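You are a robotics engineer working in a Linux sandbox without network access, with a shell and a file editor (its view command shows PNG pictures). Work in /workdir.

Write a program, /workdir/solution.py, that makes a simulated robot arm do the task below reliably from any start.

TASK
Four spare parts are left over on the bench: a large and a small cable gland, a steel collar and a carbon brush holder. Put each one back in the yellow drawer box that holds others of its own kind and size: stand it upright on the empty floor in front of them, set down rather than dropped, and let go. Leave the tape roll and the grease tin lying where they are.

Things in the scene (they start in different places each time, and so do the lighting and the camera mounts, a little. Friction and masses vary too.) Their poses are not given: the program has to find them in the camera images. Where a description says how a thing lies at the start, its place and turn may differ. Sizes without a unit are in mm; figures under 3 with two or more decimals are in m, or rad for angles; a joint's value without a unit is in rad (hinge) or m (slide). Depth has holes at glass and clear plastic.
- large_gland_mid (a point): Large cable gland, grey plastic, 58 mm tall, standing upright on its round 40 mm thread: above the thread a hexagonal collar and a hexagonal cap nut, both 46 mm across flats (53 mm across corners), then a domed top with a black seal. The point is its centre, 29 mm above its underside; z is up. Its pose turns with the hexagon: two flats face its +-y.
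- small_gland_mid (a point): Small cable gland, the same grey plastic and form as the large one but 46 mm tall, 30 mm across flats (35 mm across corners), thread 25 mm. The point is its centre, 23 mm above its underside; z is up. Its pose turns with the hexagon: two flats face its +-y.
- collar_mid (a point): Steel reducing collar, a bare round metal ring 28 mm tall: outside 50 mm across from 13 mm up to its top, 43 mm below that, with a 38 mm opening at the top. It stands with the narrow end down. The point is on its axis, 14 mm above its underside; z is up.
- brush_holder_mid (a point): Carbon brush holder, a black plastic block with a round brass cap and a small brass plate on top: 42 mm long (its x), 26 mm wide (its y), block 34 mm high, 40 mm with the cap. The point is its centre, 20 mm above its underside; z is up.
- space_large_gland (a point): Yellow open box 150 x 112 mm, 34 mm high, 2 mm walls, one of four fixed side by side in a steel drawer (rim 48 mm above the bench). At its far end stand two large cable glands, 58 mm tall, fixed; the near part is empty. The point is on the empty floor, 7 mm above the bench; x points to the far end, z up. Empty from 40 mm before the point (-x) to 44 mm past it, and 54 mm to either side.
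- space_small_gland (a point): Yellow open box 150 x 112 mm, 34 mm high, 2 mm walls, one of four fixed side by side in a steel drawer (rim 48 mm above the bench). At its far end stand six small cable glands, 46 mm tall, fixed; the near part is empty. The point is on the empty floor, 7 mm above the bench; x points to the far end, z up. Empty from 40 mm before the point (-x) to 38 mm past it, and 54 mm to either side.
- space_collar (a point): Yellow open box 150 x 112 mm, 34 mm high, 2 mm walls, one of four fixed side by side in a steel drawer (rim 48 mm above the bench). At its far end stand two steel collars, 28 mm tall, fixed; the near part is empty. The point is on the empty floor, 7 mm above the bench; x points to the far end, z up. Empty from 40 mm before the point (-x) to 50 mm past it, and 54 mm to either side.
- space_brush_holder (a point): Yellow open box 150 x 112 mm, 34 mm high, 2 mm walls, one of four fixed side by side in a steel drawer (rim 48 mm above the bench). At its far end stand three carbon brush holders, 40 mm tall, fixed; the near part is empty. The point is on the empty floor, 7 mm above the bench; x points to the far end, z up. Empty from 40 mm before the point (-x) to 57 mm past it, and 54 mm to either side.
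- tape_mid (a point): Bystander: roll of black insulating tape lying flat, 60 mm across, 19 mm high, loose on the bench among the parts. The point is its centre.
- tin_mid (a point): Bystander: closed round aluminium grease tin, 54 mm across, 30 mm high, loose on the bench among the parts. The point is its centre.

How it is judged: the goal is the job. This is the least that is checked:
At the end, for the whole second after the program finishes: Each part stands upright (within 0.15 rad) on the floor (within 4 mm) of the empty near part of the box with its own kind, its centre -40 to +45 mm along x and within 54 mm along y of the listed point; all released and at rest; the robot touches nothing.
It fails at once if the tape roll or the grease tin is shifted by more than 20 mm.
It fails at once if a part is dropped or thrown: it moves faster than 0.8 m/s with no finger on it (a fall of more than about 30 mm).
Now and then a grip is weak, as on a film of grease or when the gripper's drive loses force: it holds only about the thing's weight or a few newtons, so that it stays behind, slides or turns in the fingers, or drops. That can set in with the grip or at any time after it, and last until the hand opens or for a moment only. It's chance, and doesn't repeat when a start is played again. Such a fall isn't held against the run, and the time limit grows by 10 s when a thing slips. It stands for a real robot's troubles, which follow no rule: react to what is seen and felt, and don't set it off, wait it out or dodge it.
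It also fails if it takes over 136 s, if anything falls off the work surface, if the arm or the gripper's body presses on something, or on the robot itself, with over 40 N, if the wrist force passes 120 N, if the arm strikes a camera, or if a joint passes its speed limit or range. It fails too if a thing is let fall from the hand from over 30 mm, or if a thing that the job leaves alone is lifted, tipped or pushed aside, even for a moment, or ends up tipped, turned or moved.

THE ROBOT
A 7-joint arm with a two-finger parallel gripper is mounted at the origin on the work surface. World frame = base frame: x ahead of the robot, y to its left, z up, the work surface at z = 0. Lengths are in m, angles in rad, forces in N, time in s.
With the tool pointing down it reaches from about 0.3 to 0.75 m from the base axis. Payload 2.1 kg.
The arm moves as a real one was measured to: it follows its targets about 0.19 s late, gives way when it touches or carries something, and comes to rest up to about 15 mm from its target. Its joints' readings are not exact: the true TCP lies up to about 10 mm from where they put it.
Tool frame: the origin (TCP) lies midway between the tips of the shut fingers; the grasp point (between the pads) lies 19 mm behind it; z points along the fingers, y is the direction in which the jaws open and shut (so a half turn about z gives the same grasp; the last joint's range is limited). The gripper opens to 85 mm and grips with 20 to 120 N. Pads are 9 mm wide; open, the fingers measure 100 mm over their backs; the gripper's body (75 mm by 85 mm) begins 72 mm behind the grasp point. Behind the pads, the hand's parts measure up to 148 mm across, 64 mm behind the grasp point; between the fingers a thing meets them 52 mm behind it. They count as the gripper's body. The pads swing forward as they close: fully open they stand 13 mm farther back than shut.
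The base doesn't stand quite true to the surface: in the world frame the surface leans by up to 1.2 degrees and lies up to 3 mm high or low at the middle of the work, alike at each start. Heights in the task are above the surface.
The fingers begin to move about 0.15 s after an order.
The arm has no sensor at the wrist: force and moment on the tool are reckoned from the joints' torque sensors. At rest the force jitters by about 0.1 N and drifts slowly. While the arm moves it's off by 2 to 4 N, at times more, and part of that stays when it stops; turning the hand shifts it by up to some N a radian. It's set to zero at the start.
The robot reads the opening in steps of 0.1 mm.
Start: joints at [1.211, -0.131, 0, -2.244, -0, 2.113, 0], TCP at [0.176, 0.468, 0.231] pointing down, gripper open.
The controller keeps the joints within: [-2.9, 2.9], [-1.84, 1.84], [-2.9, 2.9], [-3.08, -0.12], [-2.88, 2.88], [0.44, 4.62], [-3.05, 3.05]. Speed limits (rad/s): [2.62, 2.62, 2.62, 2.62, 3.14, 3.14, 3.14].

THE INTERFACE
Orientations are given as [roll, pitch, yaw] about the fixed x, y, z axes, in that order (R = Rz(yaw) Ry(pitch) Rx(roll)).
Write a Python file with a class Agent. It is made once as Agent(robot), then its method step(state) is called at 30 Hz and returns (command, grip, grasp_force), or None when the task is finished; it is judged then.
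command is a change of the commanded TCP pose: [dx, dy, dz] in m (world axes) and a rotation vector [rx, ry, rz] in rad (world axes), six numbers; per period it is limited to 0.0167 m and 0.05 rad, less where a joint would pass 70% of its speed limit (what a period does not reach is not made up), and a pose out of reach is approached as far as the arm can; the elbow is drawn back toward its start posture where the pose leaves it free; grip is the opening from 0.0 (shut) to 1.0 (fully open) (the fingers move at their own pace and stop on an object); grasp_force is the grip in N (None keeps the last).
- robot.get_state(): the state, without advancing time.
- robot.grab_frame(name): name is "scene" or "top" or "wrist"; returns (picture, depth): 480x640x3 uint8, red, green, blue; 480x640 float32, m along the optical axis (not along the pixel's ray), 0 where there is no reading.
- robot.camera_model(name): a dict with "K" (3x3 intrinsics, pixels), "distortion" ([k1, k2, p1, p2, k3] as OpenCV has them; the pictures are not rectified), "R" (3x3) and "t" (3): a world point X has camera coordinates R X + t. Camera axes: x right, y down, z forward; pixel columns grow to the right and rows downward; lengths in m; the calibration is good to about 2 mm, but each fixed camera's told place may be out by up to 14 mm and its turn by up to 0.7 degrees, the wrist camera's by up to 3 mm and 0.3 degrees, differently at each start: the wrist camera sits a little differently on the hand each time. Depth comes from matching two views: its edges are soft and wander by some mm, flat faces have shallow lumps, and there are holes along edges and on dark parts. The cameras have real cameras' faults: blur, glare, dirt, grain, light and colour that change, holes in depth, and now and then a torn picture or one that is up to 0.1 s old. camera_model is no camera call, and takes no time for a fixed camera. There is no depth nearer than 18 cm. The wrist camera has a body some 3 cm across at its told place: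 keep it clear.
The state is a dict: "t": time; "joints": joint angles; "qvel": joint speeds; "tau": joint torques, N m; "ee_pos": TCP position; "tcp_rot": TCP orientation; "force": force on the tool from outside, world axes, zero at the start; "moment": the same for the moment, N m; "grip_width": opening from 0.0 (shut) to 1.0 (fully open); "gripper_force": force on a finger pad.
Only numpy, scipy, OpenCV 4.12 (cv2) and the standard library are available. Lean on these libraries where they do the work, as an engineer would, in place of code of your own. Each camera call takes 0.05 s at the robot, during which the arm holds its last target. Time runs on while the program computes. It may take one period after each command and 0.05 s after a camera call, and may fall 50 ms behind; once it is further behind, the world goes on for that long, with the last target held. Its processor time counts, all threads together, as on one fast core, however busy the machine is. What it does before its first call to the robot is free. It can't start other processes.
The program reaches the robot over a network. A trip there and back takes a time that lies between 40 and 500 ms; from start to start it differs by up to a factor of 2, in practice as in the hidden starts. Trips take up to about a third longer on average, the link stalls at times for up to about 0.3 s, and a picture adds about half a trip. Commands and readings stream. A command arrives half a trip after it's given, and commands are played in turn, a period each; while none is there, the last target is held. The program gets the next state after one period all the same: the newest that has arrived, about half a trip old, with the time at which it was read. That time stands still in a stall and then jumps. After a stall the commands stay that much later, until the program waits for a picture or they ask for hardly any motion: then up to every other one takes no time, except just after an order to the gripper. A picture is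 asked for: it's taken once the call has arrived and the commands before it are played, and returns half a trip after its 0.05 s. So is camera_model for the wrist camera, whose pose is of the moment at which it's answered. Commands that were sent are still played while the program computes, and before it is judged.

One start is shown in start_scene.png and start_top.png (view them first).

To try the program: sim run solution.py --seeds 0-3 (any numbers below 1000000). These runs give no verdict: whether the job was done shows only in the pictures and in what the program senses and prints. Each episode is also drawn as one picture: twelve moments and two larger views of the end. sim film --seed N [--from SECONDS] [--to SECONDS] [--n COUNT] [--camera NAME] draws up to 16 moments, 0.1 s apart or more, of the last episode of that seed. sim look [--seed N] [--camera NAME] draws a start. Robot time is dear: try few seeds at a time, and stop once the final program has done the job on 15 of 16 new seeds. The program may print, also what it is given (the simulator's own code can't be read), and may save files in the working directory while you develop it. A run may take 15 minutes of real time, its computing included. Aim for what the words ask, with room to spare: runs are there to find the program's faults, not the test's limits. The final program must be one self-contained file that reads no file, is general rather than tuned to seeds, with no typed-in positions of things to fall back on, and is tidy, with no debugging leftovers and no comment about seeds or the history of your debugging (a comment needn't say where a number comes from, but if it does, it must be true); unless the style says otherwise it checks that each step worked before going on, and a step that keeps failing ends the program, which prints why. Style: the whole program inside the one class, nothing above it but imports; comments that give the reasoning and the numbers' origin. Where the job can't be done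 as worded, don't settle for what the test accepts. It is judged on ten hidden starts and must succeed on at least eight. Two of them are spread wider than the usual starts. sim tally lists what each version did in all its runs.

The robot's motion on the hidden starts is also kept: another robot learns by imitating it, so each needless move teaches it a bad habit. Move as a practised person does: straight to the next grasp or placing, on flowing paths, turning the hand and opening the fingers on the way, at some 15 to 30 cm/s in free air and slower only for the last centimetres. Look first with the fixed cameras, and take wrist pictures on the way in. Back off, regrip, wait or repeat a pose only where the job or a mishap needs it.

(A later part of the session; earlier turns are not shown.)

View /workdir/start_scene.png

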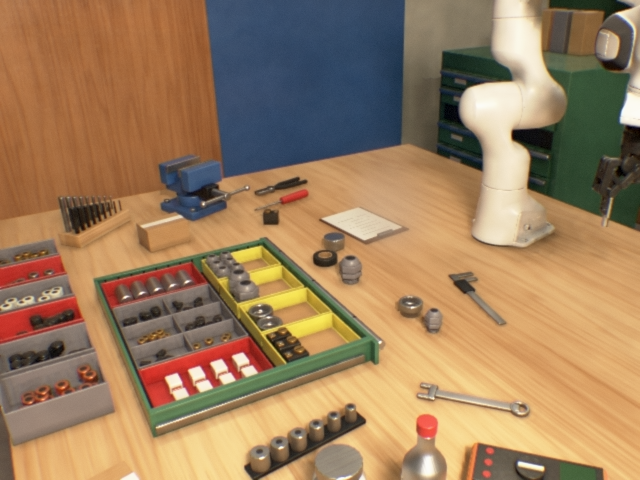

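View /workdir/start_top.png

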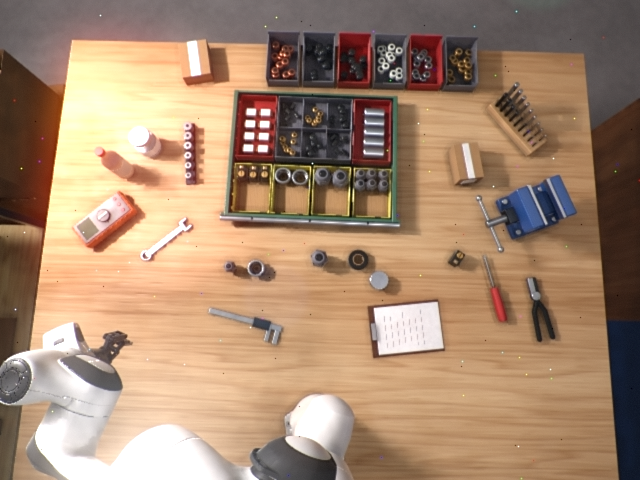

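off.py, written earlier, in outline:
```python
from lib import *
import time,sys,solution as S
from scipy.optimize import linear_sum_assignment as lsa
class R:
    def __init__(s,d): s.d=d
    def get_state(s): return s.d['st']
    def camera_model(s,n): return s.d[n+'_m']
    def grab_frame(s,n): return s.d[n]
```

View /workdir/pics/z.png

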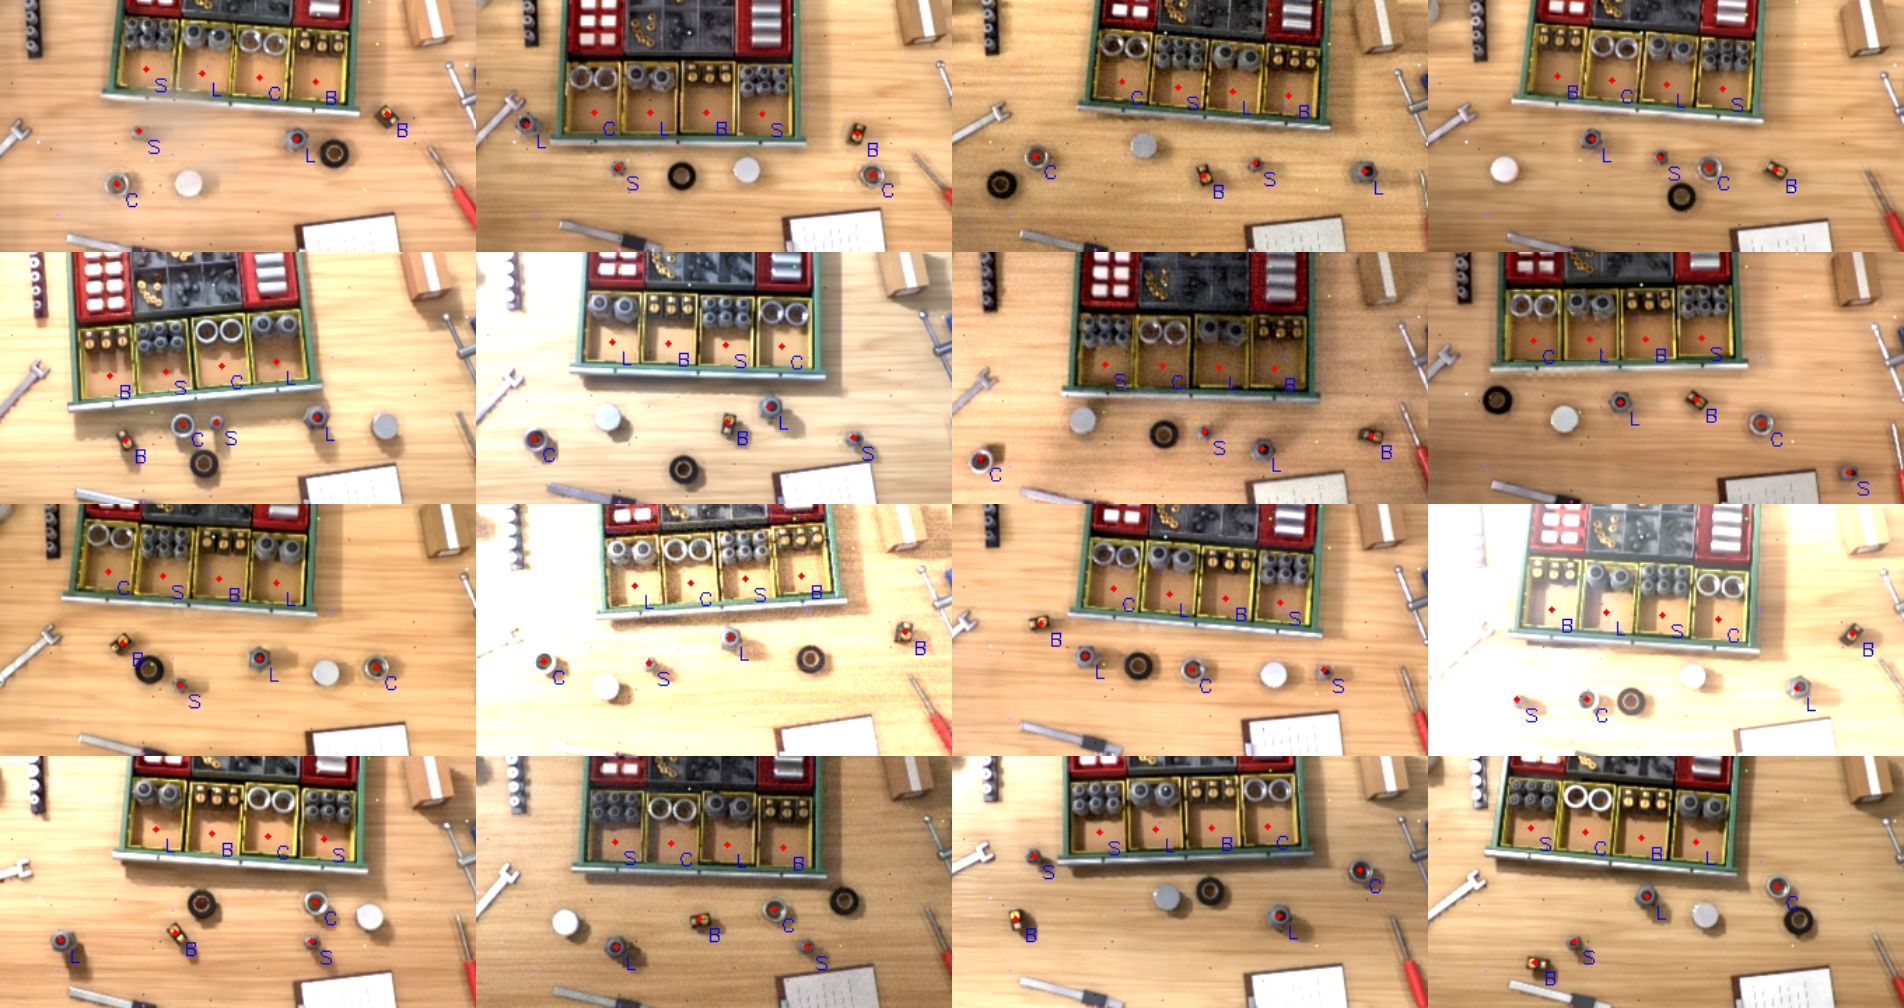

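```bash
cd /workdir; cat > v.py <<'E'
from off import *
import cProfile,pstats
D=load();rows=[]
for i in (11,7,9):
  d=D[i];a=S.Agent(R(d));a.survey();r=[]
  for n in('top','top2'):
    P=cloud(d[n][1],d['top_m']);c,s=plane(P);h=P[...,2]-P[...,:2]@c[:2]-c[2];r.append(cv2.resize(dv(h[210:310,180:490],-.005,.06),None,fx=3,fy=3,interpolation=0))
  rows.append(np.hstack(r))
cv2.imwrite('pics/z.png',np.vstack(rows))
a=S.Agent(R(d));p=cProfile.Profile();p.runcall(a.survey);pstats.Stats(p).sort_stats('cumtime').print_stats(12)
for k in (0,1):
    e=pickle.load(open(f'data/e0{k}.pkl','rb'));d=dict(D[0]);d['top']=e['top'][:2];d['top_m']=e['top'][2]
    a=S.Agent(R(d));a.survey()
    for f,m,s0,s1,s2 in e['pics']:
        d['wrist']=f;d['st']=s1
        kind=min(a.PARTS,key=lambda k:np.hypot(*(a.parts[k].centre[:2]-s1['ee_pos'][:2])))
        t=time.process_time();v=a.look(kind);t1=time.process_time()
        mf=[];o=S.Agent.misfit;a.misfit=lambda *x:(mf.append(o(a,*x)),mf[-1])[1]
        p=a.find(kind,v,a.parts[kind].centre[:2],False);t2=time.process_time()
        print(kind,'%.2f %.2f'%(t1-t,t2-t1),'shift',a.shift*1e3,'b',a.bench*1e3,'d',(s1['ee_pos'][:2]-a.parts[kind].centre[:2])*1e3,None if p is None else (p.centre*1e3,round(np.degrees(a.heading(p.rotation)),1),p.tilt),np.array(mf[:1]),len(mf))
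        if np.hypot(*(s1['ee_pos'][:2]-a.parts[kind].centre[:2]))<.03:
            mf.clear();t=time.process_time();p=a.find(kind,v,a.parts[kind].centre[:2],True);print('    any',p.tilt,np.array(mf),time.process_time()-t)
E
OMP_NUM_THREADS=1 OPENBLAS_NUM_THREADS=1 python3 v.py | grep -v '^$'
```

View /workdir/pics/z.png

```text
 n 9 cost [0.08 0.2  0.17 0.06 0.23 0.02] margin [0.39 0.06 0.59 0.06 0.61 0.39]
 n 10 cost [0.04 0.14 0.14 0.07 0.1  0.08] margin [0.45 0.23 0.43 0.23 0.43 0.31]
 n 9 cost [0.05 0.05 0.23 0.1  0.13 0.04] margin [0.44 0.28 0.5  0.15 0.5  0.39]
 n 9 cost [0.05 0.05 0.23 0.1  0.13 0.04] margin [0.44 0.28 0.5  0.15 0.5  0.39]
         13810 function calls (13788 primitive calls) in 0.515 seconds
   Ordered by: cumulative time
   List reduced from 372 to 12 due to restriction <12>
   ncalls  tottime  percall  cumtime  percall filename:lineno(function)
        1    0.001    0.001    0.515    0.515 /workdir/solution.py:372(survey)
        1    0.003    0.003    0.362    0.362 /workdir/solution.py:444(find_things)
        6    0.012    0.002    0.350    0.058 /workdir/solution.py:471(match_shape)
       23    0.309    0.013    0.309    0.013 {filter2D}
        1    0.002    0.002    0.084    0.084 /workdir/solution.py:410(find_drawer)
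        1    0.010    0.010    0.066    0.066 /workdir/solution.py:390(top_view)
       26    0.056    0.002    0.056    0.002 {matchTemplate}
        1    0.007    0.007    0.031    0.031 /workdir/solution.py:812(camera_points)
        1    0.022    0.022    0.022    0.022 {undistortPoints}
      300    0.016    0.000    0.016    0.000 {method 'reduce' of 'numpy.ufunc' objects}
 n 9 cost [0.09 0.05 0.17 0.14 0.13 0.04] margin [0.33 0.32 0.57 0.17 0.57 0.34]
brush holder 0.07 0.13 shift [ 20. -20.] b [-12.37  23.52   7.63] d [-6.69 -6.93] (array([395.04, 238.13,  20.25]), np.float64(26.0), 0) [1.53] 23
    any 0 [1.27 1.64 2.08 1.67 2.02 1.56 2.09 1.55 1.39 1.81 1.29 2.08 2.09 1.52 2.02 1.43 1.27 0.95 0.47 1.86 0.5  1.08] 0.1322957700000007
collar 0.04 0.01 shift [ 16. -24.] b [-12.37  23.52   8.79] d [-1.13 -1.  ] (array([425.9 , 121.38,  14.27]), np.float64(-16.4), 0) [0.72] 1
    any 0 [1.87 1.64 3.19 2.58 0.49 0.96 0.49 0.95 0.47 0.94] 0.06247230300000073
small gland 0.04 0.07 shift [ 14. -22.] b [-12.37  23.52   8.54] d [-85.11  28.57] (array([423.67,  49.71,  23.54]), np.float64(-6.8), 0) [3.33] 11
small gland 0.04 0.07 shift [ 18. -22.] b [-12.37  23.52   9.41] d [-7.57 -0.79] (array([425.27,  47.73,  24.19]), np.float64(3.4), 0) [1.77] 11
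    any 0 [1.62 1.67 1.77 1.7  0.52 0.75 0.52 0.62 0.53 0.76] 0.07239795699999974
large gland 0.04 0.07 shift [ 14. -26.] b [-12.37  23.52  11.75] d [-7.1   2.98] (array([ 433.31, -158.01,   30.16]), np.float64(-28.7), 0) [1.24] 11
    any 0 [1.49 1.53 1.64 1.34 0.43 0.73 0.45 0.67 0.44 0.73] 0.07416145799999985
large gland 0.04 0.07 shift [ 20. -28.] b [-12.37  23.52  13.6 ] d [ -20.16 -139.25] (array([ 423.58, -161.24,   30.08]), np.float64(-18.6), 0) [1.97] 11
large gland 0.04 0.07 shift [ 16. -28.] b [-12.37  23.52  12.16] d [146.52  63.73] (array([ 436.95, -154.73,   30.28]), np.float64(-26.4), 0) [1.69] 11
collar 0.04 0.01 shift [ 18. -26.] b [-12.37  23.52  16.9 ] d [149.56 -17.28] (array([426.19, 119.83,  12.74]), np.float64(-17.2), 0) [0.74] 1
collar 0.04 0.01 shift [ 18. -26.] b [-12.37  23.52  16.51] d [155.17 -19.35] (array([427.14, 119.3 ,  12.58]), np.float64(-0.8), 0) [0.76] 1
 n 9 cost [0.04 0.05 0.18 0.1  0.07 0.05] margin [0.5  0.19 0.45 0.19 0.45 0.34]
collar 0.06 0.01 shift [ 0. -2.] b [-12.02  14.35  10.25] d [-3.85 -6.48] (array([415.96, 227.5 ,  14.4 ]), np.float64(18.0), 0) [0.66] 1
    any 3.1186322176615753 [2.48 2.57 2.42 2.38 1.61 0.81 1.62 0.82 1.61 0.81] 0.07009204500000088
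small gland 0.04 0.06 shift [ 0. -4.] b [-12.02  14.35  11.13] d [-4.44 -2.89] (array([519.15, 184.11,  24.27]), np.float64(15.2), 0) [1.74] 11
    any 0 [1.7  1.62 1.76 1.5  0.6  0.67 0.49 0.55 0.58 0.65] 0.05819594299999942
collar 0.04 0.01 shift [-2.  0.] b [-12.02  14.35  10.1 ] d [  -4.2  -145.08] (array([417.43, 221.39,  14.25]), np.float64(-13.8), 0) [0.59] 1
large gland 0.04 0.06 shift [ 2. -8.] b [-12.02  14.35  11.2 ] d [-3.72  3.34] (array([ 498.64, -139.11,   30.25]), np.float64(-13.7), 0) [1.57] 11
    any 0 [1.55 0.71 1.49 1.3  0.37 0.67 0.52 0.79 0.38 0.68] 0.06337281400000094
large gland 0.04 0.07 shift [ 0. -8.] b [-12.02  14.35  11.33] d [-28.91 -78.41] (array([ 498.47, -142.09,   30.18]), np.float64(-8.4), 0) [1.9] 11
brush holder 0.04 0.01 shift [ 0. -6.] b [-12.02  14.35  12.5 ] d [-4.05  4.23] (array([ 551.38, -334.25,   20.43]), np.float64(44.3), 0) [0.95] 1
    any 0 [1.05 1.86 1.07 1.98 1.78 1.55 1.72 1.99 1.12 1.96 1.25 1.88 1.97 1.7  2.05 1.89 0.4  1.32 1.91 1.7  0.95 1.21] 0.13740264199999963
large gland 0.04 0.01 shift [ 0. -8.] b [-12.02  14.35  11.57] d [77.21 43.82] (array([ 504.3 , -138.37,   30.25]), np.float64(-10.3), 0) [0.96] 1
small gland 0.04 0.06 shift [ 0. -4.] b [-12.02  14.35  11.25] d [ 50.34 -79.84] (array([521.58, 177.34,  24.25]), np.float64(22.8), 0) [1.65] 11
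small gland 0.04 0.06 shift [ 2. -4.] b [-12.02  14.35  11.72] d [ 59.16 -81.64] (array([520.77, 177.45,  24.38]), np.float64(11.4), 0) [1.54] 11
```

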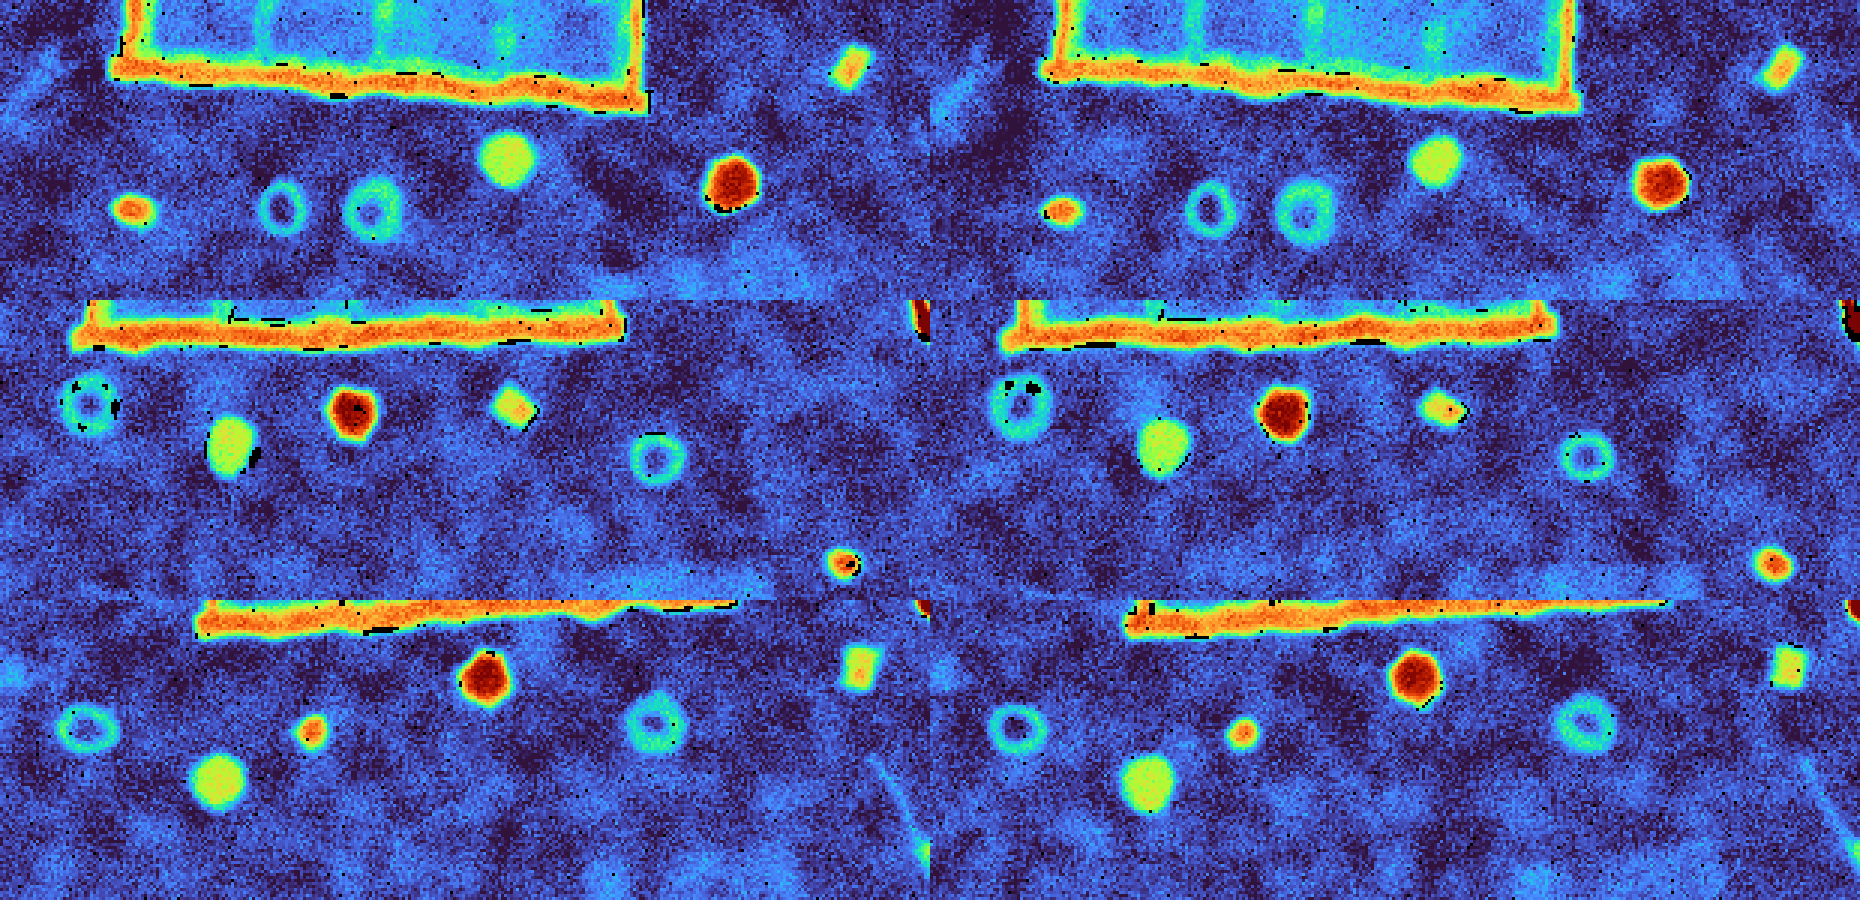

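```bash
cd /workdir; cat > v.py <<'E'
from off import *
D=load();rows=[];prof=[]
for k in (0,1):
    e=pickle.load(open(f'data/e0{k}.pkl','rb'));d=dict(D[0]);d['top']=e['top'][:2];d['top_m']=e['top'][2]
    a=S.Agent(R(d));a.survey();row=[];pr=[]
    for f,m,s0,s1,s2 in e['pics']:
        d['wrist']=f;d['st']=s1
        kind=min(a.PARTS,key=lambda k:np.hypot(*(a.parts[k].centre[:2]-s1['ee_pos'][:2])))
        if np.hypot(*(s1['ee_pos'][:2]-a.parts[kind].centre[:2]))>.03: continue
        v=a.look(kind);mf=[];o=S.Agent.misfit;a.misfit=lambda *x:(mf.append((o(a,*x),x[1],x[2])),mf[-1][0])[1]
        p=a.find(kind,v,a.parts[kind].centre[:2],True);b=min([m for m in mf if m[1].tilt<.3],key=lambda m:m[0]);q=b[1]
        print(kind,(q.centre-p.centre)*1e3,round(q.tilt,2),np.degrees([a.heading(p.rotation),a.heading(q.rotation)]),abs(a.distances(kind,p.centre,p.rotation,b[2])).mean()*1e3,o(a,kind,p,b[2],v),b[0])
        P=v.points[abs(v.points[:,:2]-p.centre[:2]).max(1)<.035];L=a.turn(P[:,:2]-p.centre[:2],-a.heading(p.rotation))
        im=np.zeros((420,420,3),'u1');c=dv(P[None,:,2],-.005,.06)[0];im2=im.copy()
        for l,cc,z in zip(L,c,P[:,2]):
            cv2.circle(im,(int(210+l[0]*6e3),int(210+l[1]*6e3)),2,tuple(map(int,cc)),-1)
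            r=l[0] if kind[0]=='b' else np.hypot(*l)*np.sign(l[0])
            cv2.circle(im2,(int(210+r*6e3),int(400-z*6e3)),1,(255,255,255))
        for g in range(-3,4):
            for i in (im,im2): cv2.line(i,(210+60*g,0),(210+60*g,420),(0,90,0))
            cv2.line(im,(0,210+60*g),(420,210+60*g),(0,90,0));cv2.line(im2,(0,220+60*g),(420,220+60*g),(0,90,0))
        row.append(im);pr.append(im2)
    rows+=[np.hstack(row),np.hstack(pr)]
cv2.imwrite('pics/z.png',np.vstack(rows))
E
python3 v.py
```

View /workdir/pics/z.png

```text
 n 9 cost [0.09 0.05 0.17 0.14 0.13 0.04] margin [0.33 0.32 0.57 0.17 0.57 0.34]
brush holder [ 2.18 -0.25 -0.28] 0.02 [  26.05 -153.13] 2.0206051758802652 1.5293208222433459 0.4676737784131063
collar [ 0.34 -1.04 -0.59] 0.01 [-16.42 112.58] 0.7986152380902697 0.7196466020959822 0.46740891156579834
small gland [ 4.43  0.27 -0.75] 0.03 [ 3.37 65.5 ] 1.620497693900657 1.7688163296031563 0.516000132611514
large gland [ 2.68 -2.15 -0.67] 0.05 [-28.74  26.36] 1.5169267480984336 1.2435697570279403 0.42595326181504356
 n 9 cost [0.04 0.05 0.18 0.1  0.07 0.05] margin [0.5  0.19 0.45 0.19 0.45 0.34]
collar [-7.   -2.64  0.81] 0.03 [120.31 114.28] 1.0248108570600762 0.8073206827673263 1.6097695024470342
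small gland [ 3.09 -2.07 -0.76] 0.05 [  15.22 -166.79] 1.526993324263893 1.7355143351805473 0.49273120957314454
large gland [ 3.88  1.72 -0.85] 0.02 [-13.71 108.84] 1.4501490202940512 1.5676277016363875 0.3690822350698537
brush holder [ 1.33 -1.53 -0.35] 0.01 [44.32 42.69] 0.7292950838187374 0.9503913435622613 0.4017548774431849
```

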